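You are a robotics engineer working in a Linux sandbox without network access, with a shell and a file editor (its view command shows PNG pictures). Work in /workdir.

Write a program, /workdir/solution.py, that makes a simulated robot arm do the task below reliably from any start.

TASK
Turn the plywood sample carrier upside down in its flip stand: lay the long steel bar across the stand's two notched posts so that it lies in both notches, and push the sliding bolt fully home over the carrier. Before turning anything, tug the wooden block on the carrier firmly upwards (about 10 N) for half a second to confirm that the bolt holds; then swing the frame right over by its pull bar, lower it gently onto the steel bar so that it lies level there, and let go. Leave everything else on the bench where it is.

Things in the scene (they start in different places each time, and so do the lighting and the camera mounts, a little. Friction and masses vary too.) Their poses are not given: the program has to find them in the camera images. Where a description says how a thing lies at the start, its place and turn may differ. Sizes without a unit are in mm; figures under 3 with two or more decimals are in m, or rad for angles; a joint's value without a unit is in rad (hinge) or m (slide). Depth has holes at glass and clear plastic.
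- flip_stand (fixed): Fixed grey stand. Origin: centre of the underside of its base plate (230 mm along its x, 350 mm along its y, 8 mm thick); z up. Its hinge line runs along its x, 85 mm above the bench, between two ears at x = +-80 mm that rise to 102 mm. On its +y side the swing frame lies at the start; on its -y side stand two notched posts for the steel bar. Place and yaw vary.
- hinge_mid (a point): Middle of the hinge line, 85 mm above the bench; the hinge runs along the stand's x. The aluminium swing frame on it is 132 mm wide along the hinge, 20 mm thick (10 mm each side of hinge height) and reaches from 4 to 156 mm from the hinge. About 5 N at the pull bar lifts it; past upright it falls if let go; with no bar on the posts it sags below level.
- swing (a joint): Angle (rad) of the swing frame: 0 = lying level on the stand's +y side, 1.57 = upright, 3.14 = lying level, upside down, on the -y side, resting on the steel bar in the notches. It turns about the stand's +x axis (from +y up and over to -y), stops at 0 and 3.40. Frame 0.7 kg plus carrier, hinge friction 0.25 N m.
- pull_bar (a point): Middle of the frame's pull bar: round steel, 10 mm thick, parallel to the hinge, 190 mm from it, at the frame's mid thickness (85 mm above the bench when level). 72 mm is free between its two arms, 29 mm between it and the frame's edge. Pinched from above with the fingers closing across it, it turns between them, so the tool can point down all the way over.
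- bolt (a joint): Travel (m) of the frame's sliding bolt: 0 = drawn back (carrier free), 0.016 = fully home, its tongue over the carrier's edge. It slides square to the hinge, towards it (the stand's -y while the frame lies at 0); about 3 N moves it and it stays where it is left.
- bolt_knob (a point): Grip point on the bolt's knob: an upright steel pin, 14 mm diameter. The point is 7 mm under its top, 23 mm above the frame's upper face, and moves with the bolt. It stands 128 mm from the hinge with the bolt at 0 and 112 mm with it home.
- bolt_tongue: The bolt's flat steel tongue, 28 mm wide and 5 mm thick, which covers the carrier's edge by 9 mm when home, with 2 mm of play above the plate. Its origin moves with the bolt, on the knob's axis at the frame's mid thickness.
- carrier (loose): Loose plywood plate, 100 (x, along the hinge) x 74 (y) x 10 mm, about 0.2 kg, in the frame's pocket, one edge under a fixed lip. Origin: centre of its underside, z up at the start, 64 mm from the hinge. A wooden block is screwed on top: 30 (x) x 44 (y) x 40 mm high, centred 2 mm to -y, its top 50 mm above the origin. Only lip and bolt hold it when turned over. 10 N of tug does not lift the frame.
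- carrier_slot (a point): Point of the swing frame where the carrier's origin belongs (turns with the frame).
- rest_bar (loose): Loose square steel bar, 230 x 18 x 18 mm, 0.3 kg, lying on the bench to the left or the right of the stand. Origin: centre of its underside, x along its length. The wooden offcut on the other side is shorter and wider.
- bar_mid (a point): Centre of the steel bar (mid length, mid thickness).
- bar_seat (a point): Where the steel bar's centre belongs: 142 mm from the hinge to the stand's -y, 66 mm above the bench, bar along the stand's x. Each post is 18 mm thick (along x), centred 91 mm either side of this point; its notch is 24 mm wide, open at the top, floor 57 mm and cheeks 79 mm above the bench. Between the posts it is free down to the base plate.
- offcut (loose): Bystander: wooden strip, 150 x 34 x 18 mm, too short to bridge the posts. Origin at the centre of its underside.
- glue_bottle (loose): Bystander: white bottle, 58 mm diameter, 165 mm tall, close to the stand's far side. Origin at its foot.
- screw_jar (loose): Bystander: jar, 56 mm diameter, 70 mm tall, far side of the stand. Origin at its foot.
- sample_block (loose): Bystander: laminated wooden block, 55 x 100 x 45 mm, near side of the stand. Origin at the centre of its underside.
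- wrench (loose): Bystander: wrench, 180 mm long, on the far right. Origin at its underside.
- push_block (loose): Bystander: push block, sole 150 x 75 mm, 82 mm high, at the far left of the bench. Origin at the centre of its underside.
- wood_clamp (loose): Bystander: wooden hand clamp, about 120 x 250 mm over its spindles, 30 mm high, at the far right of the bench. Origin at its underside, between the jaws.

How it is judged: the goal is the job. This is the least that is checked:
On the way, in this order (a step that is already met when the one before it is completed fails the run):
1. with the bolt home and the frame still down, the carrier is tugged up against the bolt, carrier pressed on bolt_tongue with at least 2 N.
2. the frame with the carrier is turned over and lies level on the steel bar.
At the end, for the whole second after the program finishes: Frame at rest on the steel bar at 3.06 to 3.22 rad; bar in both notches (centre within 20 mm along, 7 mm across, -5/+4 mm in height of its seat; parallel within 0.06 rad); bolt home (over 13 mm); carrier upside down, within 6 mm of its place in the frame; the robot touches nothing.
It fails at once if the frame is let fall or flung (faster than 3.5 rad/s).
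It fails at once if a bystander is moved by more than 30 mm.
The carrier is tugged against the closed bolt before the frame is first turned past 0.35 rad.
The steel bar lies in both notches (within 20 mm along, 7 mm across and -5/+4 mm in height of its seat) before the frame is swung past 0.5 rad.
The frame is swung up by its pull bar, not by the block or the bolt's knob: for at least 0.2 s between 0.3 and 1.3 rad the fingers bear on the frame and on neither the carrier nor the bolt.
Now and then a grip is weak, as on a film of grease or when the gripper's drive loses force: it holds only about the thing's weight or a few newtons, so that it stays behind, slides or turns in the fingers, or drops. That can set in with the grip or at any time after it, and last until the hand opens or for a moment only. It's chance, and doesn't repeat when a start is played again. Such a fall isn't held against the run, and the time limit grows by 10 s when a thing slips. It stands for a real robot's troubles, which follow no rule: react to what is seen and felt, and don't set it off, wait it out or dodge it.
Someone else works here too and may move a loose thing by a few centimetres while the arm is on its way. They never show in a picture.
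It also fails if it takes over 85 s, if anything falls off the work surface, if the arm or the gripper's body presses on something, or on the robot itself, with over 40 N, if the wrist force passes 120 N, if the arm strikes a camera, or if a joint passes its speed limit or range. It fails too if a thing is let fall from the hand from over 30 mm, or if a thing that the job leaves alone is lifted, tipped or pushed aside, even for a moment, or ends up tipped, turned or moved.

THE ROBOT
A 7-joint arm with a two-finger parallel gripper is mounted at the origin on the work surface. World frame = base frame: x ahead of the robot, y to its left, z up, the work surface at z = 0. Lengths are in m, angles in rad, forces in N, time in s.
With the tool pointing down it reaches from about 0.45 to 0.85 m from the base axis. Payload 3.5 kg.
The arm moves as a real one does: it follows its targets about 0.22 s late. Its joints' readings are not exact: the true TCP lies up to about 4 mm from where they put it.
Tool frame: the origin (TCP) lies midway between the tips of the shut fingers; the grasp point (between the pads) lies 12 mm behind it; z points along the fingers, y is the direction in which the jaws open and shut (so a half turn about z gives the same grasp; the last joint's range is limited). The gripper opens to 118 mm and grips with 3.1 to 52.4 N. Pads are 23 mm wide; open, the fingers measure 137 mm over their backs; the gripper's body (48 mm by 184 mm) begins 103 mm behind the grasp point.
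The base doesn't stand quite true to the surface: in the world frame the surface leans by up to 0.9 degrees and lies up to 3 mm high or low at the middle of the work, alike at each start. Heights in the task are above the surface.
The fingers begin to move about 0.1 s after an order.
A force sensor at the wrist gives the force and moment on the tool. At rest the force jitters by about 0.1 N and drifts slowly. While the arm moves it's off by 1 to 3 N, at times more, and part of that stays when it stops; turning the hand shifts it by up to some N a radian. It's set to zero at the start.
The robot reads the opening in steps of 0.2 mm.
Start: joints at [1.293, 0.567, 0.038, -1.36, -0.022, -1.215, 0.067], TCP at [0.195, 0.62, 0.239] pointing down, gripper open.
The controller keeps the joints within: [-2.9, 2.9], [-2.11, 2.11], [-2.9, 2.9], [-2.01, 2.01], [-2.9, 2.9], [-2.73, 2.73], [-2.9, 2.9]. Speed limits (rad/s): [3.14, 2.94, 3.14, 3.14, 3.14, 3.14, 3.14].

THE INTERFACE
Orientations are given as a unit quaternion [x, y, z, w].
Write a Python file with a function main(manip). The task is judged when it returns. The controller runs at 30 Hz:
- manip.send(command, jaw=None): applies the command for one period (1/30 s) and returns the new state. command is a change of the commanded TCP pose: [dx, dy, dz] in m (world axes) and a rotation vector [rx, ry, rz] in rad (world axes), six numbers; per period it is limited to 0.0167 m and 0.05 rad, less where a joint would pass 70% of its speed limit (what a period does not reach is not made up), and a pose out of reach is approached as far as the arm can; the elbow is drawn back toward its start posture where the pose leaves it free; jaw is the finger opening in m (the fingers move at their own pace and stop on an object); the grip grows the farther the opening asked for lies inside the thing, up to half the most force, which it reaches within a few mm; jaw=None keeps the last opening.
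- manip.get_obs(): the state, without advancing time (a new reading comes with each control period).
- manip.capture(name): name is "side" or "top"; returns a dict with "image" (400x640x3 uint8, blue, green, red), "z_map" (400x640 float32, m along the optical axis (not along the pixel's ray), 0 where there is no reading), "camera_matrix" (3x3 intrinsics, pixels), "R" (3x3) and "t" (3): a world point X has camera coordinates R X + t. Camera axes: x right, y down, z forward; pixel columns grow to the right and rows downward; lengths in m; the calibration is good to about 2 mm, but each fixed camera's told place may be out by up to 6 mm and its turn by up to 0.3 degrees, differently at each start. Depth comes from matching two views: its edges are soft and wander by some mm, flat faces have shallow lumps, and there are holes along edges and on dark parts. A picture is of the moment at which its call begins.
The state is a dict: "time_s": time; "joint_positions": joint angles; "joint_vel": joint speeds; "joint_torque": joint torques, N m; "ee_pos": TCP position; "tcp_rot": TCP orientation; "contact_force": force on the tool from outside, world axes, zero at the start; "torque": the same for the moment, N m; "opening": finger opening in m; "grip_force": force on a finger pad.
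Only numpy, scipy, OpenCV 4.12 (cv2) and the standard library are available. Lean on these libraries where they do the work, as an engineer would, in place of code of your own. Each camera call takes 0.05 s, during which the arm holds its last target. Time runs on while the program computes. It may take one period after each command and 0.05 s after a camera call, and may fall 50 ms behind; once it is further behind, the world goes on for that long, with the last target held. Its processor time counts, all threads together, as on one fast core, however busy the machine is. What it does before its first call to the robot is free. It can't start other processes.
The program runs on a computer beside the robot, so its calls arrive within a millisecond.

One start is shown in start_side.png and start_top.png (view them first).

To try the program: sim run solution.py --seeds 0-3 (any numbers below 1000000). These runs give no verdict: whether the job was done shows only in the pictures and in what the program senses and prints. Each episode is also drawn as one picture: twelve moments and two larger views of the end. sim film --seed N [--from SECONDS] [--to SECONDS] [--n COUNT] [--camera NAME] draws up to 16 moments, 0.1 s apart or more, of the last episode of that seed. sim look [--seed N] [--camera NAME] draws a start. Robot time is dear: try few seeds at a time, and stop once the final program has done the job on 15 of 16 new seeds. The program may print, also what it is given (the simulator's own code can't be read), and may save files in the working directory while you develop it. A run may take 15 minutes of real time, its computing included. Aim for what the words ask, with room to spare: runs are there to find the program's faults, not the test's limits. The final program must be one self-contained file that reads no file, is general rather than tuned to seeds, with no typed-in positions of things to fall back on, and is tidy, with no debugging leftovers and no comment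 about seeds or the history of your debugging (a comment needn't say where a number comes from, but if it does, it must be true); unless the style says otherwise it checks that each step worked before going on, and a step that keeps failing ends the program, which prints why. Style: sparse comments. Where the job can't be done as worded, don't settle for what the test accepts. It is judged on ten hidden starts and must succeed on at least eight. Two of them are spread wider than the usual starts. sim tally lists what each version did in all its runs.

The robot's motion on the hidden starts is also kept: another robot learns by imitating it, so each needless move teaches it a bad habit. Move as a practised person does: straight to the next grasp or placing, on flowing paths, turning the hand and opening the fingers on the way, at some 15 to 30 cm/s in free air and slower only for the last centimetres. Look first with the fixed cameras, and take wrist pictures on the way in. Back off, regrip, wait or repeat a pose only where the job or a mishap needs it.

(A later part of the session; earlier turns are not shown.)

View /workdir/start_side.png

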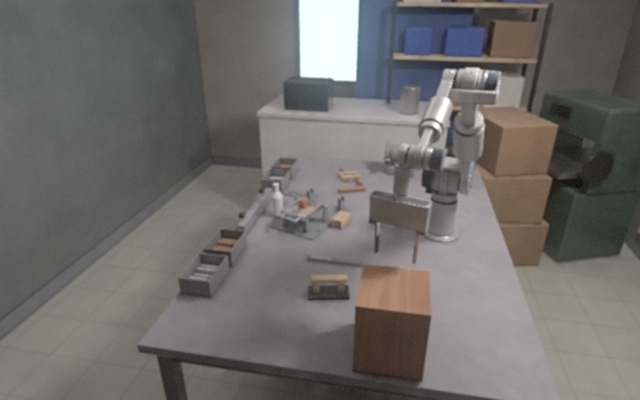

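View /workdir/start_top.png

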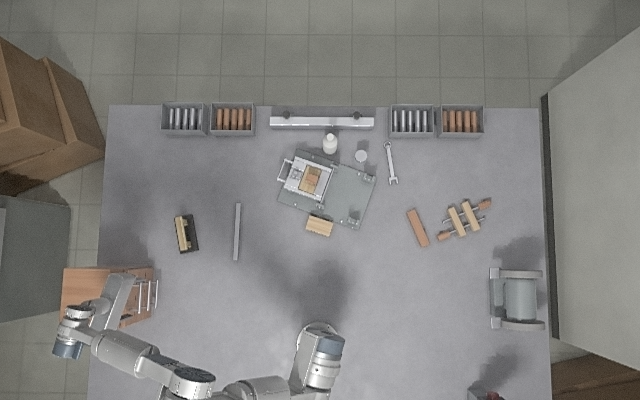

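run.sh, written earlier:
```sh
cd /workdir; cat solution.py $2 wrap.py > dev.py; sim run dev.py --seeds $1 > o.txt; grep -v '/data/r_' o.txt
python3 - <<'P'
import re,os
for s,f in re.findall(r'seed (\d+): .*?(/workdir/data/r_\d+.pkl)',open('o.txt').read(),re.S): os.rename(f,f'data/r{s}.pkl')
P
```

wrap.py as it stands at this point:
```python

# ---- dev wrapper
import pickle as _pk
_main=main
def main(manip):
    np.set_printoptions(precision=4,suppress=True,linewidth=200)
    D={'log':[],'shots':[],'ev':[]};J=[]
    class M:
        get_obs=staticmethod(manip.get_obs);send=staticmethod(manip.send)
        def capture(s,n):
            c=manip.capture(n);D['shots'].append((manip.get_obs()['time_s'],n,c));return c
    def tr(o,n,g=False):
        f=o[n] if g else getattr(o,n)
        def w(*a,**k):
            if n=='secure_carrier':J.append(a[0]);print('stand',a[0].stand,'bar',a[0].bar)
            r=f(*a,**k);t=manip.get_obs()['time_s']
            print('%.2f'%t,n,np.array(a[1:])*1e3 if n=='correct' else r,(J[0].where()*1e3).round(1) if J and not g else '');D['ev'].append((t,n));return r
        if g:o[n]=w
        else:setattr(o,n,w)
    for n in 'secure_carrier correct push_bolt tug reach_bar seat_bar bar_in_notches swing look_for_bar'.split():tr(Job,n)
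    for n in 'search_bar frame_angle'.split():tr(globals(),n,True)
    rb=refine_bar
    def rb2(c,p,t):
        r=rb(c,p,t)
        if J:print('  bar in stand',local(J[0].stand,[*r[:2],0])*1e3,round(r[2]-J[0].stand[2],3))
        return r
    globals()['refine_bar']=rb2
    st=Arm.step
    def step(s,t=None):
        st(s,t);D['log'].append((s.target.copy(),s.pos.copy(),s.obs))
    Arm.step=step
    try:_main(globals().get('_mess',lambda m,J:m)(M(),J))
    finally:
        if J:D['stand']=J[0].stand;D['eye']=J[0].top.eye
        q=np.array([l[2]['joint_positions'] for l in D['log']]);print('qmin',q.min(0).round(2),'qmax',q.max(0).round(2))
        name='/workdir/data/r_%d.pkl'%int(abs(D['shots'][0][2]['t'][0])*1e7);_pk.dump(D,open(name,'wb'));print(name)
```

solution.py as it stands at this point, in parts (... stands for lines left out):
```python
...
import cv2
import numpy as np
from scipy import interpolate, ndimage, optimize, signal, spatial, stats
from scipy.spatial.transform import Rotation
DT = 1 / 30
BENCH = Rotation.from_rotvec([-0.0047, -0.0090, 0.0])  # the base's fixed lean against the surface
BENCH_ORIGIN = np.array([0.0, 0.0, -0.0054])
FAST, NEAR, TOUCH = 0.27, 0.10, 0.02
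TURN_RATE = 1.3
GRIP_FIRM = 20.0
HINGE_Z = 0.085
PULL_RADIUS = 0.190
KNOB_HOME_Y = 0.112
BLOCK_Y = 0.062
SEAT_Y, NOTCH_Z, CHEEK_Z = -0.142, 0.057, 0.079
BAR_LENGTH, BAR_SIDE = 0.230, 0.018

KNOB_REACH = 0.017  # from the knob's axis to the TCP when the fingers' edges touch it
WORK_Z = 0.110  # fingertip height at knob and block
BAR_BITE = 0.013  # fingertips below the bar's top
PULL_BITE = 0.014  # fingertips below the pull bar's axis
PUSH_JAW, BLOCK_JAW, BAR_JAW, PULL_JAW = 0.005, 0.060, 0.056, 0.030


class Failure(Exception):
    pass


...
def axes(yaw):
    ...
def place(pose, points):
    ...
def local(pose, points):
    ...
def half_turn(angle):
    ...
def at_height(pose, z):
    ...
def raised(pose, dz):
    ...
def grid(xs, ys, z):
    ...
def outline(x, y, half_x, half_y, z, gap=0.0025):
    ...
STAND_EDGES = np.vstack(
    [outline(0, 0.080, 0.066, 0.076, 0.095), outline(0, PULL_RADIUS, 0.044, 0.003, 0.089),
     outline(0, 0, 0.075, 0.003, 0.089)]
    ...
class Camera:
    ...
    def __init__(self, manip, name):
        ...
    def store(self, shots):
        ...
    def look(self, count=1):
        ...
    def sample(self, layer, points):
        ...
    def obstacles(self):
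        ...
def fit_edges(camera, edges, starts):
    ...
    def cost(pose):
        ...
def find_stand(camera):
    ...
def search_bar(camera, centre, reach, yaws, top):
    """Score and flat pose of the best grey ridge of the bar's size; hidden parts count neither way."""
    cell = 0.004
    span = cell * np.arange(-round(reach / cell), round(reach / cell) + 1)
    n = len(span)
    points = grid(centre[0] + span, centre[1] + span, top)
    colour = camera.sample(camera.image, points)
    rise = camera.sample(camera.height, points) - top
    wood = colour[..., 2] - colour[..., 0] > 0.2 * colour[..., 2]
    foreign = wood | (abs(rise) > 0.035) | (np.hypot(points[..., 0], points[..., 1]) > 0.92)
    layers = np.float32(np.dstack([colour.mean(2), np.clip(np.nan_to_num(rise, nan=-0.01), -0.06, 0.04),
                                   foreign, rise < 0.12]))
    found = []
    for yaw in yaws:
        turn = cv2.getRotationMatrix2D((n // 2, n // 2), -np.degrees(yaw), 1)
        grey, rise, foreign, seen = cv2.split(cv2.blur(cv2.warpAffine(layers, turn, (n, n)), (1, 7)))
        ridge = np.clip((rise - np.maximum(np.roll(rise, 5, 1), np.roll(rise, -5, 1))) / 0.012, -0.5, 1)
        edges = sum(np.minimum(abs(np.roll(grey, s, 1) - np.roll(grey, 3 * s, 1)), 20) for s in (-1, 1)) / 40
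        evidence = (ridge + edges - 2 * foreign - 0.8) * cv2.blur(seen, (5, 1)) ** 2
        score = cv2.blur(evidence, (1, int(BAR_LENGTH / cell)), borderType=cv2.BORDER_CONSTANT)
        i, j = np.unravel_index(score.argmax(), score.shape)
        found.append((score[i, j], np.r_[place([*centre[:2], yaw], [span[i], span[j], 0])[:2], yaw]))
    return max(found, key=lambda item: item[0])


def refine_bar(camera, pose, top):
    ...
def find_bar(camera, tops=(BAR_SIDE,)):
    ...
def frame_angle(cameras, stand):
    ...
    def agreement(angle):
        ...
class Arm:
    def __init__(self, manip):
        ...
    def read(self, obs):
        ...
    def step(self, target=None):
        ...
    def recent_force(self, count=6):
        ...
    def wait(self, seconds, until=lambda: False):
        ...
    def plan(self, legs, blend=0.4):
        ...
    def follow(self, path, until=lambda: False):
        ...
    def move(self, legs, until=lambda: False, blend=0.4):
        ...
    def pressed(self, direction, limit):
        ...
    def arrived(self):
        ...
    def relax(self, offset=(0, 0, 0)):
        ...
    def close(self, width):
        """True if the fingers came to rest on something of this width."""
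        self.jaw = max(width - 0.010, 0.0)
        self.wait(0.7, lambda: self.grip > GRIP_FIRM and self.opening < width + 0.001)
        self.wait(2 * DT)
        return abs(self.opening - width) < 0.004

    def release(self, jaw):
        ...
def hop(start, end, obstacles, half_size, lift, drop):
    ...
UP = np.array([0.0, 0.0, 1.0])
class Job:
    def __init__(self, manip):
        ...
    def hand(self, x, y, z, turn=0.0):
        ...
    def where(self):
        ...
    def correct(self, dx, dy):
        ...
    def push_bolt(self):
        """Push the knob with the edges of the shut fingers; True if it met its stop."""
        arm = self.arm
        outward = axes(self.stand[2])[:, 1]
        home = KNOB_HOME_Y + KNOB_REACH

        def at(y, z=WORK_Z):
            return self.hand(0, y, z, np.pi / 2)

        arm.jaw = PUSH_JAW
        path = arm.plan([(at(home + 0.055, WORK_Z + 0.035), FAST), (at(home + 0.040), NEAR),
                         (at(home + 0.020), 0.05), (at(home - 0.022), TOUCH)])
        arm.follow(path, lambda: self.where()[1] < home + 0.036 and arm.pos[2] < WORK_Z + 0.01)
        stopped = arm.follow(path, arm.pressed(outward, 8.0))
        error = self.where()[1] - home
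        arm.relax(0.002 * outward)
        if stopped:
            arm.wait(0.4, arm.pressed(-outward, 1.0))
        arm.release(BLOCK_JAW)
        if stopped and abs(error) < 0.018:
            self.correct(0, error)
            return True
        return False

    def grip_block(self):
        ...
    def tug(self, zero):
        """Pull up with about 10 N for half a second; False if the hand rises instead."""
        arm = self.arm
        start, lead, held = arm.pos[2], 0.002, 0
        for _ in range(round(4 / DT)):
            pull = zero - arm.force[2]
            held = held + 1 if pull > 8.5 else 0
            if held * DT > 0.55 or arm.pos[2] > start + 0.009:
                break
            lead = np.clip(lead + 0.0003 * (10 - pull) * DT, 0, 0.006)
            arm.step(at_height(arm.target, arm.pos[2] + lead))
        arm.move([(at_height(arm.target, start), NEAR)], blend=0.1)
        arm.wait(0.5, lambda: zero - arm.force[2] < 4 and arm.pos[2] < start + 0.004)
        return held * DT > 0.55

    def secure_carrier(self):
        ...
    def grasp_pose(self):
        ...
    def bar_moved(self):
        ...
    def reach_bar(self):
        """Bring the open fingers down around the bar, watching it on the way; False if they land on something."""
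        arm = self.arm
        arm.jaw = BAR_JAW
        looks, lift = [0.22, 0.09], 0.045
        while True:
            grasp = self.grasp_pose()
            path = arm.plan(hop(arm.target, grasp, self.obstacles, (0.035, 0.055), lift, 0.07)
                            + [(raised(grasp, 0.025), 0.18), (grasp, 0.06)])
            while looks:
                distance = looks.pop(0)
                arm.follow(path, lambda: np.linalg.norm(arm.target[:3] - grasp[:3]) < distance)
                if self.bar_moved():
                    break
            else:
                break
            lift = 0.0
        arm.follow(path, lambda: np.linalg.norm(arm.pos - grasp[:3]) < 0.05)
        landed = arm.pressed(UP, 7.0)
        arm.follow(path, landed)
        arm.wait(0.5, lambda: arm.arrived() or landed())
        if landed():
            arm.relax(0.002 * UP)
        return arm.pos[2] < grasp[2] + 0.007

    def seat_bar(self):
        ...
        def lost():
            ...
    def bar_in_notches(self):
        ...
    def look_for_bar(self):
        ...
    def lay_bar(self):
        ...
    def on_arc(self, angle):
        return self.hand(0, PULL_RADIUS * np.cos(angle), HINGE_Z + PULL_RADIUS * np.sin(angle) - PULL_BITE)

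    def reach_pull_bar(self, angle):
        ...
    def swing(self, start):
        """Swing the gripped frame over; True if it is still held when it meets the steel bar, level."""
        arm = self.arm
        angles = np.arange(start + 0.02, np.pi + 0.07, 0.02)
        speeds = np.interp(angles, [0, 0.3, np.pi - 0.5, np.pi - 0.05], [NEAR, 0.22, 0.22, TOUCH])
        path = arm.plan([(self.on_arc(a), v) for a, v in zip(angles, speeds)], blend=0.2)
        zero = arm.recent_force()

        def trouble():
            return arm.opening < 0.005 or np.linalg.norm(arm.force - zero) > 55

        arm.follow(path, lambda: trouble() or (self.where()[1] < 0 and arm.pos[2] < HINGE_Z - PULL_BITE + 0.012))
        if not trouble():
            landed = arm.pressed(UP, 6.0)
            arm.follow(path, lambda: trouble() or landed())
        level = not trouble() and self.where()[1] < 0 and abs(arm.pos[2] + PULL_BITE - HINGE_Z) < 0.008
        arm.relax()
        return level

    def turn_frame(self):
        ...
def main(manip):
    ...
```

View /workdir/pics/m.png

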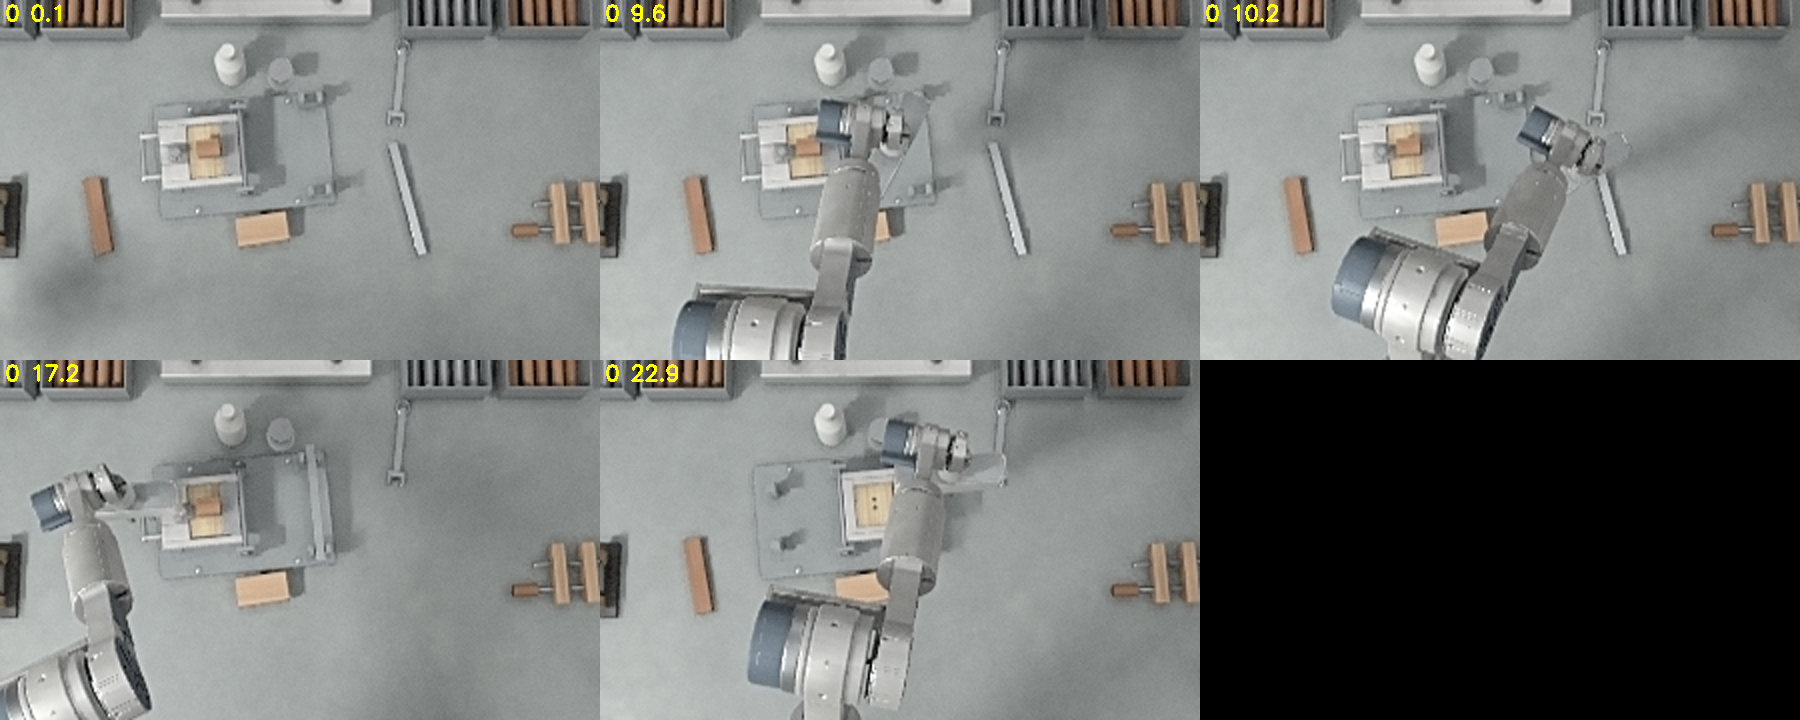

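```bash
cd /workdir; cat > p2.py <<'E'

def main(manip):
    job=Job(manip);arm=job.arm;job.secure_carrier()
def _sc(job):
    arm=job.arm;job.push_bolt()
    for jump,v in((.001,.002),(.001,.003),(.0015,.0015)):
        zero=arm.recent_force(3)[2];job.grip_block();s=arm.pos[2];L=[];z=s+jump;on=True;n=0
        while n<24 and len(L)<150:
            pull=zero-arm.force[2];on=on and pull<5
            if on:z+=v*DT
            else:n+=1
            arm.step(at_height(arm.target,z));L.append('%.1f/%.1f/%.1f'%((z-s)*1e3,(arm.pos[2]-s)*1e3,pull))
        print(v,' '.join(L[::2]))
        if v==.0015:
            for j in(.026,.027,.028,.029):
                arm.jaw=j;arm.wait(.3);print(j,arm.opening,arm.grip)
        arm.release(BLOCK_JAW)
        if v!=.0015:arm.move([(job.hand(0,.08,.118,np.pi/2),.1),(job.hand(0,.1,WORK_Z,np.pi/2),.1)])
Job.secure_carrier=_sc
E
bash run.sh 4 p2.py
```

```text
seed 4: ran (18.42 s, 0.39 s of it while the program computed)
  peaks (forces smoothed over 0.04 s; joint_speed as a share of its limit): {'wrist_N': 26.6, 'joint_speed': 0.16}
  printed:
    0.49 search_bar (np.float32(0.967662), array([ 0.5678, -0.4135, -1.0472])) 
    stand [ 0.4768  0.1004 -0.298 ] bar [ 0.5646 -0.4118  0.018  -1.0364 -0.    ]
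    5.29 correct [ 0.     -2.0557] [ -0.  128.5 110.3]
    5.29 push_bolt True [ -0.  128.5 110.3]
    6.46 correct [-0.0985  0.    ] [ -0.   62.6 110. ]
    0.002 1.1/-0.0/0.6 1.2/0.0/1.0 1.3/0.2/1.6 1.5/0.5/1.7 1.6/0.8/1.8 1.7/0.9/1.6 1.9/1.1/1.6 2.0/1.2/1.6 2.1/1.3/1.7 2.3/1.4/1.8 2.4/1.5/1.8 2.5/1.6/1.9 2.7/1.7/1.8 2.8/1.8/1.9 2.9/1.8/2.1 3.1/2.0/2.6 3.1/2.1/10.2 3.1/2.1/14.0 3.1/2.1/17.6 3.1/2.2/19.1 3.1/2.3/20.8 3.1/2.3/22.4 3.1/2.4/23.4 3.1/2.5/23.7 3.1/2.5/24.4 3.1/2.5/25.3 3.1/2.6/25.1 3.1/2.6/26.0
    10.36 correct [-0.1083  0.    ] [  0.   62.6 110. ]
    0.003 1.1/0.0/1.1 1.3/0.0/1.3 1.5/0.2/2.0 1.7/0.5/2.0 1.9/0.8/1.9 2.1/1.1/2.1 2.3/1.3/2.2 2.5/1.4/2.0 2.7/1.6/2.2 2.9/1.7/2.3 3.1/1.9/3.6 3.1/1.9/6.5 3.1/1.9/7.8 3.1/1.9/8.7 3.1/2.0/9.2 3.1/2.0/9.5 3.1/2.0/9.5 3.1/1.9/9.6 3.1/1.9/9.5 3.1/1.9/9.5 3.1/2.0/9.5 3.1/1.9/9.5 3.1/2.0/9.4
    13.93 correct [-0.0428  0.    ] [  0.   62.6 110. ]
    0.0015 1.5/-0.0/1.4 1.6/-0.0/0.6 1.7/0.3/1.6 1.8/0.7/1.6 1.9/1.0/1.9 2.0/1.2/2.1 2.1/1.3/1.7 2.2/1.4/1.6 2.3/1.5/1.5 2.4/1.6/1.8 2.5/1.7/1.9 2.6/1.8/2.3 2.7/1.8/3.2 2.8/1.9/3.4 2.9/1.9/4.7 2.9/1.9/5.4 2.9/1.9/6.1 2.9/1.9/6.7 2.9/1.9/7.0 2.9/1.9/6.9 2.9/1.9/7.0 2.9/1.9/7.0 2.9/1.9/6.8 2.9/1.9/6.8 2.9/1.9/6.9 2.9/1.9/6.9 2.9/1.9/6.7
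    0.026 0.029925 26.172501146793365
    0.027 0.029925 26.172342896461487
    0.028 0.029925 26.172724664211273
    0.029 0.029925 26.172720193862915
    17.12 secure_carrier None [ -1.3  60.5 112.3]
    qmin [ 0.43  0.49 -0.08 -1.87 -0.03 -1.22 -0.94] qmax [ 1.29  0.6   0.04 -1.36  0.05 -0.75  0.07]
seed 4 drawn, picture: /workdir/pics/film_19_4.png
1 run
```

```bash
cd /workdir; cat > sj.py <<'E'
import pickle,sys,numpy as np
from solution import *
D=pickle.load(open(f'data/r{sys.argv[1]}.pkl','rb'));q=D['stand'];A=axes(q[2]);a,b,k=map(float,sys.argv[2:5])
f=lambda v,n=1:' '.join('%5.*f'%(n,x) for x in v);o0=None
for t,p,o in D['log'][::int(k)]:
    if a<=o['time_s']<=b:
        o0=o0 or o
        print('%5.2f'%o['time_s'],f([t[2]*1e3,p[2]*1e3],2),'|',f(o['contact_force']@A),'|',f((o['joint_positions']-o0['joint_positions'])*1e3,2),'|',f(o['joint_torque']-o0['joint_torque']))
E
python3 sj.py 4 6.2 8.4 2; echo; python3 sj.py 4 10.1 11.8 2; echo; python3 sj.py 0 6.3 8.8 3
```

```text
 6.26 110.00 110.08 |   0.3   0.2   0.1 |  0.00  0.00  0.00  0.00  0.00  0.00  0.00 |   0.0   0.0   0.0   0.0   0.0   0.0   0.0
 6.33 110.00 109.97 |   0.2   0.1   0.1 | -0.14 -0.14 -0.20 -0.68  0.34  0.42 -0.90 |  -0.3  -0.2  -0.0  -0.1  -0.0  -0.0  -0.0
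 6.39 110.00 109.97 |   0.5   0.1   0.3 | -0.15 -0.34 -0.40 -1.09  0.63  0.58 -1.36 |  -0.4   0.1  -0.1  -0.3  -0.0   0.1  -0.0
 6.46 110.00 109.99 |   0.3   0.1  -0.6 | -0.12 -0.47 -0.54 -1.27  0.86  0.62 -1.67 |  -0.4  -0.3  -0.1  -0.1  -0.0   0.1  -0.0
 6.53 111.04 109.97 |   0.4   0.2  -0.9 | -0.12 -0.51 -0.69 -1.43  1.07  0.59 -1.83 |  -0.1  -0.4  -0.2   0.0  -0.1   0.2  -0.0
 6.59 111.17 109.99 |   0.1   0.1  -1.6 | -0.14 -0.57 -0.83 -1.47  1.18  0.61 -1.89 |   1.1  -2.0  -0.2   0.7  -0.1  -0.0   0.0
 6.66 111.31 110.17 |   0.2  -0.1  -1.6 | -0.15 -0.90 -0.99 -1.48  1.15  0.59 -1.84 |   1.9  -1.8  -0.2   1.7  -0.0  -0.4   0.1
 6.72 111.44 110.47 |   0.3   0.2  -1.6 | -0.15 -1.46 -1.15 -1.48  1.16  0.58 -1.89 |   2.6  -0.9  -0.2   2.6  -0.0  -0.9   0.2
 6.79 111.57 110.73 |   0.3   0.0  -1.8 | -0.14 -1.95 -1.31 -1.49  1.19  0.57 -1.87 |   3.3  -0.6  -0.1   3.6  -0.0  -1.3   0.3
 6.86 111.71 110.90 |   0.4   0.1  -1.6 | -0.15 -2.27 -1.41 -1.51  1.15  0.57 -1.87 |   4.1  -0.6  -0.1   4.6   0.0  -1.8   0.3
 6.92 111.84 111.03 |   0.6   0.2  -1.6 | -0.16 -2.51 -1.56 -1.50  1.17  0.60 -1.87 |   4.9  -0.8  -0.2   5.7   0.1  -2.3   0.4
 6.99 111.97 111.17 |   0.6   0.1  -1.6 | -0.15 -2.75 -1.68 -1.48  1.16  0.58 -1.85 |   5.8  -0.9  -0.2   6.7   0.1  -2.8   0.4
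 7.06 112.11 111.26 |   0.5   0.0  -1.5 | -0.14 -2.92 -1.75 -1.50  1.16  0.57 -1.87 |   6.7  -0.9  -0.2   7.9   0.2  -3.3   0.5
 7.12 112.24 111.36 |   0.8   0.1  -1.9 | -0.20 -3.09 -1.87 -1.46  1.16  0.16 -1.86 |   7.7  -0.9  -0.2   9.1   0.3  -3.5   0.5
 7.19 112.37 111.47 |   0.5  -0.0  -1.7 | -0.19 -3.32 -1.98 -1.50  1.20 -1.64 -1.88 |   8.7  -0.9  -0.2  10.3   0.3  -3.3   0.5
 7.26 112.51 111.55 |   0.5   0.7  -1.6 | -0.14 -3.48 -2.06 -1.46  1.94 -2.40 -1.90 |   9.8  -0.9  -0.3  11.7  -0.2  -3.4   0.6
 7.33 112.64 111.65 |   0.9   1.5  -1.7 | -0.15 -3.68 -2.06 -1.44  2.09 -2.78 -1.89 |  10.9  -0.8  -0.5  13.0  -0.2  -3.6   0.6
 7.39 112.77 111.74 |   0.9   2.0  -2.0 | -0.12 -3.86 -2.01 -1.44  2.18 -3.09 -1.89 |  12.1  -0.8  -0.8  14.5  -0.3  -3.8   0.6
 7.46 112.91 111.82 |   0.9   2.8  -2.0 | -0.12 -4.02 -2.01 -1.44  2.23 -3.45 -1.87 |  13.2  -0.7  -1.1  15.9  -0.4  -4.0   0.7
 7.53 113.04 111.98 |   0.8   2.3  -7.9 | -0.12 -4.08 -1.97 -0.93  2.31 -4.40 -1.86 |  14.5  -1.8  -1.4  15.9  -0.5  -3.8   0.7
 7.59 113.04 112.03 |   1.2   2.0 -11.7 | -0.12 -4.11 -1.98 -0.80  2.32 -4.59 -1.89 |  15.7  -2.8  -1.8  17.2  -0.6  -4.0   0.7
 7.66 113.04 112.05 |   1.9   1.9 -15.7 | -0.13 -4.06 -1.97 -0.65  2.32 -4.88 -1.87 |  17.0  -3.8  -2.2  18.1  -0.7  -4.1   0.7
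 7.72 113.04 112.09 |   2.2   1.3 -18.0 | -0.17 -4.03 -2.00 -0.43  2.32 -5.24 -1.92 |  18.4  -4.6  -2.6  18.9  -0.7  -4.2   0.7
 7.79 113.04 112.18 |   1.2   2.1 -19.0 | -0.04 -4.03 -2.19 -0.15  2.34 -5.78 -1.92 |  18.1  -5.5  -2.0  19.3  -0.8  -4.1   0.8
 7.86 113.04 112.26 |   2.1   0.6 -21.4 |  0.49 -3.97 -2.79  0.08  2.30 -6.15 -1.90 |  17.6  -6.4  -1.3  20.1  -0.8  -4.0   0.8
 7.92 113.04 112.32 |   2.4  -0.1 -23.1 |  0.90 -3.98 -3.23  0.19  2.29 -6.32 -1.88 |  18.0  -7.2  -1.0  20.7  -0.9  -4.0   0.8
 7.99 113.04 112.38 |   2.4  -0.7 -24.0 |  1.19 -3.94 -3.48  0.41  2.31 -6.68 -1.86 |  18.5  -8.1  -0.8  21.1  -0.9  -3.9   0.8
 8.06 113.04 112.44 |   2.5  -1.3 -24.5 |  1.34 -3.96 -3.73  0.55  2.32 -7.02 -1.77 |  18.8  -9.0  -0.4  21.5  -0.9  -3.7   0.8
 8.12 113.04 112.46 |   2.5  -2.2 -24.7 |  1.48 -3.91 -3.88  0.67  2.25 -7.28 -1.79 |  19.2  -9.9  -0.1  21.9  -0.9  -3.5   0.8
 8.19 113.04 112.51 |   2.4  -2.9 -25.2 |  1.52 -3.94 -3.93  0.77  2.28 -7.50 -1.82 |  19.5 -10.7   0.2  22.5  -1.0  -3.4   0.7
 8.26 113.04 112.54 |   2.5  -3.3 -25.7 |  1.60 -3.93 -3.99  0.88  2.27 -7.65 -1.82 |  19.9 -11.6   0.6  22.8  -1.0  -3.2   0.7
 8.32 113.04 112.57 |   2.4  -4.1 -26.1 |  1.67 -3.94 -4.06  0.94  2.21 -7.74 -1.80 |  20.2 -12.5   0.9  23.3  -1.0  -3.1   0.7
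 8.39 113.04 112.56 |   2.1  -4.6 -26.4 |  1.73 -3.90 -4.12  0.97  2.27 -7.79 -1.82 |  20.2 -13.2   1.1  23.7  -0.9  -3.0   0.7

10.12 110.00 110.06 |   0.0   0.4  -0.0 |  0.00  0.00  0.00  0.00  0.00  0.00  0.00 |   0.0   0.0   0.0   0.0   0.0   0.0   0.0
10.19 110.00 110.01 |  -0.1   0.4   0.0 | -0.23 -0.18 -0.43 -0.57  0.46  0.36 -0.58 |  -0.2  -0.1  -0.0  -0.0  -0.0  -0.0  -0.0
10.26 110.00 109.98 |   0.0   0.3   0.0 | -0.28 -0.29 -0.77 -0.94  0.79  0.58 -0.91 |  -0.3  -0.0  -0.0  -0.1  -0.0  -0.0  -0.0
10.32 110.00 110.04 |   0.4   0.8  -1.1 | -0.31 -0.47 -0.99 -1.08  1.12  0.74 -1.00 |  -0.5  -0.0  -0.2  -0.1  -0.1   0.0  -0.0
10.39 110.03 110.03 |   0.4   1.1  -1.1 | -0.34 -0.50 -1.07 -1.14  1.39  0.75 -1.01 |  -0.6  -0.5  -0.5  -0.3  -0.1   0.1  -0.1
10.46 111.23 110.06 |   0.2   1.3  -1.3 | -0.33 -0.55 -1.16 -1.16  1.55  0.75 -1.04 |   0.5  -0.8  -0.6  -0.0  -0.2   0.1  -0.1
10.53 111.43 110.14 |  -0.1   1.2  -2.0 | -0.29 -0.70 -1.25 -1.16  1.71  0.74 -1.01 |   1.5  -2.1  -0.8   1.0  -0.3  -0.3   0.0
10.59 111.63 110.38 |  -0.2   1.2  -2.0 | -0.30 -1.18 -1.38 -1.21  1.70  0.73 -1.03 |   2.3  -1.3  -0.8   2.0  -0.3  -0.8   0.1
10.66 111.83 110.74 |  -0.1   1.4  -1.9 | -0.29 -1.85 -1.62 -1.19  1.72  0.75 -1.02 |   3.0  -0.7  -0.8   3.0  -0.3  -1.3   0.2
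10.72 112.03 110.99 |  -0.2   1.3  -2.1 | -0.31 -2.34 -1.76 -1.24  1.73  0.73 -1.00 |   3.7  -0.6  -0.8   4.1  -0.4  -1.9   0.3
10.79 112.23 111.21 |  -0.1   1.4  -2.2 | -0.28 -2.75 -1.83 -1.21  1.72  0.74 -1.01 |   4.4  -0.7  -0.8   5.2  -0.4  -2.5   0.4
10.86 112.43 111.39 |  -0.1   1.5  -2.0 | -0.28 -3.08 -1.90 -1.19  1.71  0.72 -1.02 |   5.2  -0.8  -0.9   6.4  -0.5  -3.1   0.5
10.93 112.63 111.53 |  -0.1   1.6  -2.2 | -0.31 -3.36 -2.00 -1.25  1.75  0.75 -1.01 |   6.0  -0.9  -0.9   7.6  -0.5  -3.8   0.5
10.99 112.83 111.71 |   0.4   3.8  -2.3 | -0.30 -3.67 -1.98 -1.17  1.72  0.14 -1.00 |   6.9  -0.7  -1.1   8.9  -0.6  -4.1   0.6
11.06 113.03 111.86 |   0.8   5.5  -3.6 | -0.23 -3.95 -1.94 -1.14  1.79 -0.39 -1.00 |   7.8  -0.6  -1.3  10.3  -0.6  -4.6   0.7
11.12 113.13 111.94 |   1.5   6.5  -6.5 | -0.22 -4.12 -1.90 -1.12  1.83 -0.60 -0.97 |   8.3  -2.1  -1.5  11.2  -0.7  -5.0   0.7
11.19 113.13 111.95 |   1.8   7.0  -7.8 | -0.24 -4.16 -1.87 -1.16  1.82 -0.62 -1.00 |   8.4  -3.0  -1.5  11.4  -0.7  -5.2   0.7
11.26 113.13 111.99 |   2.0   7.2  -8.7 | -0.22 -4.21 -1.88 -1.11  1.84 -0.67 -0.97 |   8.4  -3.5  -1.6  11.6  -0.7  -5.3   0.7
11.32 113.13 111.99 |   2.3   7.2  -9.2 | -0.23 -4.22 -1.85 -1.12  1.82 -0.67 -0.98 |   8.5  -3.7  -1.7  11.7  -0.7  -5.3   0.7
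11.39 113.13 111.99 |   2.3   7.3  -9.5 | -0.23 -4.23 -1.86 -1.13  1.84 -0.65 -0.99 |   8.5  -3.8  -1.7  11.7  -0.7  -5.4   0.7
11.46 113.13 111.98 |   2.3   7.3  -9.5 | -0.23 -4.21 -1.90 -1.13  1.84 -0.67 -0.99 |   8.6  -3.9  -1.8  11.8  -0.6  -5.4   0.7
11.53 113.13 111.98 |   2.3   7.4  -9.6 | -0.20 -4.20 -1.88 -1.13  1.81 -0.65 -0.99 |   8.6  -3.9  -1.8  11.8  -0.6  -5.4   0.7
11.59 113.13 112.01 |   2.2   7.3  -9.5 | -0.21 -4.25 -1.91 -1.12  1.82 -0.68 -0.98 |   8.7  -3.9  -1.8  11.8  -0.6  -5.4   0.7
11.66 113.13 111.98 |   2.4   7.4  -9.5 | -0.26 -4.20 -1.87 -1.13  1.81 -0.64 -0.98 |   8.7  -3.9  -1.9  11.8  -0.6  -5.4   0.7
11.72 113.13 112.00 |   2.4   7.4  -9.5 | -0.19 -4.25 -1.87 -1.13  1.85 -0.68 -0.98 |   8.7  -3.8  -1.9  11.9  -0.6  -5.4   0.7
11.79 113.13 112.00 |   2.3   7.3  -9.5 | -0.28 -4.23 -1.90 -1.11  1.85 -0.68 -0.95 |   8.8  -3.8  -2.0  11.9  -0.6  -5.4   0.7

 6.38 110.00 110.28 |  -3.4   0.4  -0.2 |  0.00  0.00  0.00  0.00  0.00  0.00  0.00 |   0.0   0.0   0.0   0.0   0.0   0.0   0.0
 6.48 110.00 110.03 | -31.7   1.8  20.6 |  0.09 -0.26 -0.03 -1.25  1.38 -3.41 -1.08 |  -0.3   1.5  -0.8   4.6  -1.2   3.3  -0.1
 6.58 110.00 110.05 |  -8.9   2.3   0.3 | -0.08 -0.66 -0.23 -1.90  2.28 -4.64 -1.74 |   0.1   3.3  -0.9   2.6  -0.8   1.9  -0.1
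 6.68 112.30 110.07 |  -7.5   2.9   2.6 | -0.04 -0.71 -0.30 -1.98  2.27 -4.52 -1.95 |   3.8  -3.3  -1.6   1.1  -0.6   1.9  -0.0
 6.78 112.70 110.40 |  -6.1   0.8  -3.2 | -0.10 -2.29 -1.35 -4.19  2.64 -1.76 -2.01 |   7.9  -3.4  -0.6   2.5  -0.7   0.8   0.1
 6.88 113.89 111.52 |  -6.5   3.6  -3.9 | -0.03 -4.59 -2.23 -5.22  2.75 -1.22 -2.07 |  11.0  -1.9  -1.4   2.5  -0.6   0.6   0.2
 6.98 114.89 112.06 |  -1.1   1.8 -18.5 | -0.07 -5.75 -2.23 -5.70  2.74 -0.98 -2.03 |  14.2  -8.7  -2.6   4.4  -0.5  -0.0   0.3
 7.08 114.72 112.23 |  -0.6   1.9 -21.0 | -0.09 -6.01 -2.38 -5.68  2.79 -0.95 -2.02 |  17.8 -14.0  -2.8   6.3  -0.6  -1.1   0.4
 7.18 114.84 112.83 |   0.6   0.1 -23.6 |  0.38 -6.92 -3.71 -5.69  3.65 -0.92 -1.97 |  18.0 -13.8  -1.4   8.2  -1.0  -2.0   0.4
 7.28 115.01 113.32 |   0.5  -2.6 -25.7 |  1.25 -7.64 -5.00 -5.78  3.62 -0.93 -2.01 |  19.4 -15.0   0.1  10.3  -1.1  -2.9   0.4
 7.38 114.98 113.71 |  -0.5  -5.0 -26.7 |  1.90 -8.17 -5.90 -5.77  3.54 -1.00 -1.98 |  20.5 -15.5   1.3  11.8  -1.0  -3.6   0.4
 7.48 114.69 113.84 |  -0.7  -4.8 -27.0 |  2.17 -8.36 -6.35 -5.79  3.57 -1.03 -1.98 |  20.6 -15.7   1.3  11.9  -0.9  -3.7   0.3
 7.58 110.40 113.84 |  -0.3  -4.8 -27.1 |  2.35 -8.35 -6.51 -5.83  3.56 -0.95 -2.01 |  20.6 -11.9   1.2  11.4  -0.8  -3.4   0.3
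 7.68 110.07 113.86 |  -0.2  -4.6 -27.3 |  2.50 -8.35 -6.74 -5.79  3.57 -1.00 -1.94 |  20.6   2.9   1.1   8.6  -0.7  -1.8   0.2
 7.78 110.07 113.90 |   0.0  -4.4 -26.8 |  2.75 -8.38 -6.94 -5.78  3.55 -0.98 -1.97 |  20.4   9.7   1.0   7.0  -0.5  -0.6   0.2
 7.88 110.07 113.91 |  -1.5  -4.5 -26.0 |  2.91 -8.39 -7.16 -5.81  3.59 -0.84 -2.00 |  20.3  12.3   1.0   6.3  -0.4  -0.1   0.1
 7.98 110.07 113.89 |  -2.4  -4.8 -26.2 |  3.14 -8.35 -7.33 -5.84  3.58 -0.75 -1.99 |  20.5  15.6   1.2   6.0  -0.2   0.3   0.0
 8.08 110.07 113.91 |  -1.7  -4.7 -27.2 |  3.33 -8.34 -7.54 -5.84  3.54 -0.72 -1.97 |  20.5  16.1   1.2   6.0  -0.1   0.4  -0.0
 8.18 110.07 113.93 |  -1.7  -4.6 -26.8 |  3.47 -8.36 -7.72 -5.83  3.56 -0.73 -2.00 |  20.4  16.5   1.1   6.0  -0.0   0.4  -0.0
 8.28 110.07 114.18 |  -3.9   0.4  -1.6 |  4.29 -8.61 -7.75 -5.53  3.60  0.90 -2.52 |  17.6  23.0   1.3   5.8   0.2   0.0   0.0
 8.38 110.53 114.18 |  -3.9   0.3  -0.5 |  5.30 -8.64 -7.77 -5.47  4.59  1.94 -2.90 |  16.9  34.0   1.8   5.3  -0.1   0.0   0.0
 8.48 116.58 113.94 |  -3.6   0.2  -0.0 |  5.74 -8.23 -7.76 -5.45  4.89  2.35 -3.20 |  17.0  34.4   2.1   5.7  -0.0  -0.2   0.0
 8.58 133.82 113.67 |  -3.5   0.4  -0.3 |  5.89 -7.82 -7.77 -5.49  5.15  2.32 -3.33 |  17.1  11.0   2.4  12.0  -0.0  -3.4   0.0
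 8.68 155.24 116.45 |  -4.0  -0.2  -2.4 |  5.92 -10.87 -7.74 -2.28  5.13 -15.01 -3.36 |  16.2 -26.4   2.5  19.3  -0.1  -3.6   0.1
 8.78 166.85 131.46 |  -1.7   0.6  -0.5 |  5.96 -28.91 -7.82 11.75  5.15 -47.16 -2.74 |   7.2  -8.7  -1.9  15.6   0.4  -3.6   0.9
```

```bash
cd /workdir; cat > ed.py <<'E'
def edit(pairs,f='/workdir/solution.py'):
    s=open(f).read()
    for a,b in pairs:
        assert s.count(a)==1,(s.count(a),a)
        s=s.replace(a,b)
    open(f,'w').write(s)
E
python3 - <<'E'
from ed import edit
edit([
("KNOB_REACH = 0.017 ","KNOB_REACH = 0.0178 "),
("PULL_BITE = 0.014  # fingertips below the pull bar's axis\n",""),
("0.005, 0.060, 0.056","0.005, 0.058, 0.056"),
('''        start, lead, held = arm.pos[2], 0.002, 0
        for _ in range(round(4 / DT)):
            pull = zero - arm.force[2]
            held = held + 1 if pull > 8.5 else 0
            if held * DT > 0.55 or arm.pos[2] > start + 0.009:
                break
            lead = np.clip(lead + 0.0003 * (10 - pull) * DT, 0, 0.006)
            arm.step(at_height(arm.target, arm.pos[2] + lead))
        arm.move([(at_height(arm.target, start), NEAR)], blend=0.1)
        arm.wait(0.5, lambda: zero - arm.force[2] < 4 and arm.pos[2] < start + 0.004)
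        return held * DT > 0.55
''','''        start, trim, held = arm.pos[2], 0.0, 0
        z = start + 0.001
        for _ in range(round(5 / DT)):
            pull = zero - arm.force[2]
            held = held + 1 if pull > 8 else 0
            if held * DT > 0.6:
                return True
            if arm.pos[2] > start + 0.007:
                break
            shortfall = 10 - pull - (arm.forces[-3][2] - arm.force[2])
            if pull > 3:
                trim = np.clip(trim + 0.0002 * shortfall * DT, 0, 0.002)
            lead = trim + np.interp(shortfall, [-6, 0, 8], [-0.002, 0, 0.0014])
            z = min(z + 0.004 * DT, arm.pos[2] + lead)
            arm.step(at_height(arm.target, z))
        arm.move([(at_height(arm.target, start), NEAR)], blend=0.1)
        arm.wait(0.6, arm.arrived)
        return False
'''),
('''        if stopped:
            arm.wait(0.4, arm.pressed(-outward, 1.0))
''',''),
('''        self.jaw = max(width - 0.010, 0.0)
        self.wait(0.7, lambda: self.grip > GRIP_FIRM and self.opening < width + 0.001)
''','''        for self.jaw in np.arange(self.opening - 0.005, width, -0.09 * DT):
            self.step()
        self.jaw = max(width - 0.010, 0.0)
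        self.wait(0.5, lambda: self.grip > GRIP_FIRM and self.opening < width + 0.001)
'''),
('''        return self.hand(0, PULL_RADIUS * np.cos(angle), HINGE_Z + PULL_RADIUS * np.sin(angle) - PULL_BITE)
''','''        # The turning pull bar rolls towards the fingertips on the way up, and back on the way down.
        bite = np.interp(angle, [0, 1.6, 2.5], [0.017, 0.010, 0.014])
        return self.hand(0, PULL_RADIUS * np.cos(angle), HINGE_Z + PULL_RADIUS * np.sin(angle) - bite)
'''),
("        zero = arm.recent_force()\n\n","        zero, end_z = arm.recent_force(), self.on_arc(np.pi)[2]\n\n"),
("HINGE_Z - PULL_BITE + 0.012","end_z + 0.012"),
("abs(arm.pos[2] + PULL_BITE - HINGE_Z)","abs(arm.pos[2] - end_z)"),
("[NEAR, 0.22, 0.22, TOUCH]","[0.08, 0.2, 0.2, 0.016]"),
("    found = []\n","    prior = np.minimum(np.hypot(span, span[:, None]), 0.04)\n    found = []\n"),
("borderType=cv2.BORDER_CONSTANT)","borderType=cv2.BORDER_CONSTANT) - prior"),
("looks, lift = [0.22, 0.09], 0.045","looks, lift = [0.22, 0.10, 0.04], 0.045"),
])
edit([("        name='/workdir","""        T=np.array([l[2]['time_s'] for l in D['log']]);F=np.array([l[2]['contact_force'] for l in D['log']]);G=np.array([l[2]['grip_force'] for l in D['log']]);t0=0;pk=[]
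        for t,n in D['ev']:
            m=(T>t0)&(T<=t+.1)
            if n=='tug':print('tug',(-F[m&(G>5),2][::3]).round(0))
            if n in('push_bolt','tug','reach_bar','seat_bar','swing'):pk.append('%s %.0f'%(n,np.linalg.norm(F[m],axis=1).max()));t0=t+.1
        print(pk)
        name='/workdir""")],'wrap.py')
E
bash run.sh 1-4
```

```text
seed 1: ran (28.35 s, 0.47 s of it while the program computed)
  peaks (forces smoothed over 0.04 s; joint_speed as a share of its limit): {'wrist_N': 48.75, 'joint_speed': 0.24}
  printed:
    0.51 search_bar (np.float64(1.0565608358383178), array([0.4447, 0.2558, 0.8901])) 
    stand [ 0.5329 -0.1135 -0.2465] bar [ 0.4449  0.2574  0.018   0.9218 -0.    ]
    5.74 correct [ 0.     -4.8122] [  0.1 129.2 110.1]
    5.74 push_bolt True [  0.1 129.2 110.1]
    7.08 correct [2.2929 0.    ] [  0.   62.7 110.4]
    10.54 tug True [ -0.1  61.8 111.9]
    10.74 secure_carrier None [ -3.3  60.7 111.9]
    11.76 search_bar (np.float64(0.8552963137626648), array([0.446 , 0.2521, 0.9218])) 
    12.31 search_bar (np.float64(0.09462313434919846), array([0.452 , 0.241 , 0.8218])) 
    12.72 search_bar (np.float64(0.46614814615249633), array([0.449 , 0.2496, 0.8718])) 
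    13.43 reach_bar True [-176.7  339.3    7.9]
    18.06 seat_bar True [   0.2 -142.    62.5]
    20.71 search_bar (np.float64(0.5346437773704529), array([ 0.4984, -0.2603, -0.2465])) 
      bar in stand [  -0.2253 -142.7922    0.    ] 0.005
    20.71 bar_in_notches True [ -0.2 191.6  72.4]
    21.14 correct [0.     0.4107] [  0.2 190.   68. ]
    25.84 swing True [  -0.4 -189.5   74.2]
    26.99 frame_angle 3.18 
    done
    qmin [-0.45  0.39 -0.42 -1.94 -0.03 -1.22 -1.41] qmax [ 1.29  0.7   0.04 -1.36  0.3  -0.52  0.34]
    tug [-5. -1. -1.  0.  0.  3.  3.  3.  4.  4.  4.  4.  5.  5.  5.  5.  5.  5.  5.  5.  6.  5.  5.  6. 10.  8.  7.  6.  6.  5. 14. 13. 11. 11. 10.  9.  9.]
    ['push_bolt 14', 'tug 19', 'reach_bar 3', 'seat_bar 54', 'swing 38']
seed 2: stopped at 24.69 s: the force at the wrist passed 120 N (24.69 s, 1.73 s of it while the program computed)
  peaks (forces smoothed over 0.04 s; joint_speed as a share of its limit): {'wrist_N': 126.49, 'joint_speed': 0.45}; upsets: ['rest_bar was moved 19 mm at 12.5 s']
  printed:
    0.53 search_bar (np.float64(0.8433341598510742), array([ 0.4659,  0.46  , -0.6807])) 
    stand [ 0.4564 -0.119  -0.2852] bar [ 0.4663  0.4587  0.018  -0.7186 -0.    ]
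    5.70 correct [ 0.     -6.1168] [  1.3 129.3 110.1]
    5.70 push_bolt True [  1.3 129.3 110.1]
    7.03 correct [-0.1195  0.    ] [  0.   62.4 110. ]
    10.30 tug True [  0.5  62.7 112. ]
    10.50 secure_carrier None [  2.3  63.  111.9]
    12.22 search_bar (np.float64(0.491512992143631), array([ 0.4616,  0.4557, -0.7686])) 
    12.77 search_bar (np.float64(0.18393549892516248), array([ 0.4826,  0.4301, -0.6186])) 
    13.22 search_bar (np.float64(0.5161639534576846), array([ 0.4761,  0.448 , -0.7186])) 
    13.88 reach_bar True [-152.6  557.9    8.8]
    19.35 seat_bar True [   0.1 -141.8   60.8]
    22.03 search_bar (np.float64(0.38777933597564695), array([ 0.4338, -0.2667, -0.2852])) 
      bar in stand [  19.6874 -144.4684    0.    ] 0.01
    22.03 bar_in_notches False [ -0.1 191.1  72.4]
    the bar is not in the notches: looking for it
    22.75 search_bar (np.float64(0.06178987681865692), array([0.6619, 0.8096, 0.0524])) 
    23.05 search_bar (np.float64(0.9374268269538879), array([ 0.4353, -0.2725, -0.2618])) 
    23.39 search_bar (np.float64(0.8425262188911438), array([ 0.4286, -0.2666, -0.2618])) 
    23.73 search_bar (np.float64(0.061477377116680144), array([0.6619, 0.8096, 0.0524])) 
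      bar in stand [  21.9359 -147.7343    0.    ] 0.01
    23.73 look_for_bar None [  0.2 190.3  68.5]
    qmin [-0.32  0.35 -0.47 -1.98 -0.03 -1.22 -1.48] qmax [ 1.29  0.92  0.04 -1.36  0.42 -0.62  1.36]
    tug [-0.  0.  0.  2.  2.  2.  2.  2.  3.  4.  9.  9.  9. 12. 18. 12.  3.  3.  3.  2.  3.  2.  2.  3.  2.  2.  2.  3. 19. 19. 19. 19. 17. 16.  5.]
    ['push_bolt 13', 'tug 20', 'reach_bar 4', 'seat_bar 34']
seed 3: ran (27.79 s, 0.54 s of it while the program computed)
  peaks (forces smoothed over 0.04 s; joint_speed as a share of its limit): {'wrist_N': 38.68, 'joint_speed': 0.38}; upsets: ['rest_bar was moved 25 mm at 1.6 s']
  printed:
    0.53 search_bar (np.float64(0.8718141531944275), array([ 0.5307,  0.4834, -0.1047])) 
    stand [ 0.4812 -0.0189 -0.2904] bar [ 0.5264  0.486   0.018  -0.1268 -0.    ]
    5.37 correct [ 0.     -4.0292] [  0.8 129.6 110.1]
    5.37 push_bolt True [  0.8 129.6 110.1]
    6.67 correct [-0.535  0.   ] [  0.   62.6 109.9]
    8.27 tug True [  0.   62.3 111.9]
    8.47 secure_carrier None [  0.5  61.1 112.2]
    9.88 search_bar (np.float64(0.5572314019756887), array([ 0.5243,  0.5027, -0.1768])) 
    the bar has been moved
    10.70 search_bar (np.float64(0.09874405622482299), array([ 0.3577,  0.7072, -0.0268])) 
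    11.15 search_bar (np.float64(0.485561527967453), array([ 0.5204,  0.5032, -0.1268])) 
    11.85 reach_bar True [-107.2  516.9    8. ]
    17.32 seat_bar True [   0.1 -142.    58.4]
    20.00 search_bar (np.float64(0.5788109981163455), array([ 0.4262, -0.1595, -0.2504])) 
      bar in stand [ -10.2182 -144.6834    0.    ] 0.015
    20.00 bar_in_notches True [  0.3 190.4  71.8]
    20.40 correct [0.     0.7296] [  0.2 190.   67.7]
    25.20 swing True [   0.5 -189.3   72.2]
    26.43 frame_angle 3.16 
    done
    qmin [-0.18  0.29 -0.37 -1.99 -0.03 -1.22 -1.21] qmax [ 1.29  0.97  0.04 -1.24  0.29 -0.59  0.93]
    tug [-8. -0. -0.  3.  3.  3.  3.  3.  4.  3.  4. 11. 12. 12. 12. 12. 13. 13.]
    ['push_bolt 14', 'tug 14', 'reach_bar 4', 'seat_bar 36', 'swing 41']
seed 4: ran (28.26 s, 0.51 s of it while the program computed)
  peaks (forces smoothed over 0.04 s; joint_speed as a share of its limit): {'wrist_N': 41.11, 'joint_speed': 0.36}
  printed:
    0.54 search_bar (np.float64(0.92766197681427), array([ 0.5678, -0.4135, -1.0472])) 
    stand [ 0.4768  0.1004 -0.298 ] bar [ 0.5646 -0.4118  0.018  -1.0364 -0.    ]
    5.01 correct [ 0.     -2.8817] [  0.2 129.  110.3]
    5.01 push_bolt True [  0.2 129.  110.3]
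    6.34 correct [-0.0462  0.    ] [ -0.   62.4 110. ]
    9.74 tug True [  0.6  63.2 112. ]
    9.94 secure_carrier None [  1.6  64.  112.1]
    11.82 search_bar (np.float64(0.8336556634902954), array([ 0.5658, -0.418 , -1.0364])) 
    12.38 search_bar (np.float64(0.36702702260017395), array([ 0.5658, -0.418 , -1.0364])) 
    12.82 search_bar (np.float64(0.038847020864486694), array([ 0.357 , -0.2215, -1.5364])) 
    13.53 reach_bar True [ 234.9 -463.7    8.6]
    17.82 seat_bar True [   0.1 -141.7   59.4]
    20.54 search_bar (np.float64(0.4053098261356354), array([ 0.4343, -0.0381, -0.298 ])) 
      bar in stand [   1.5255 -143.1123    0.    ] -0.001
    20.54 bar_in_notches True [  0.5 190.2  72.6]
    20.98 correct [0.     1.8522] [ -0.4 190.   66.1]
    25.74 swing True [   1.2 -188.5   76.8]
    26.89 frame_angle 3.16 
    done
    qmin [-0.49  0.28 -0.74 -2.   -0.03 -1.22 -0.94] qmax [ 1.29  0.95  0.04 -1.31  0.6  -0.63  0.66]
    tug [ 0.  1.  1.  2.  2.  2.  2.  2.  2.  6.  7.  9. 13. 13. 13. 16. 10.  3.  2.  2.  2.  2.  2.  2.  2.  2.  2.  2.  2. 16. 17. 17. 15. 13. 13. 13.]
    ['push_bolt 14', 'tug 18', 'reach_bar 9', 'seat_bar 10', 'swing 51']
seed 1 drawn, picture: /workdir/pics/film_23_1.png
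seed 2 drawn, picture: /workdir/pics/film_23_2.png
seed 3 drawn, picture: /workdir/pics/film_23_3.png
seed 4 drawn, picture: /workdir/pics/film_23_4.png
4 run
```

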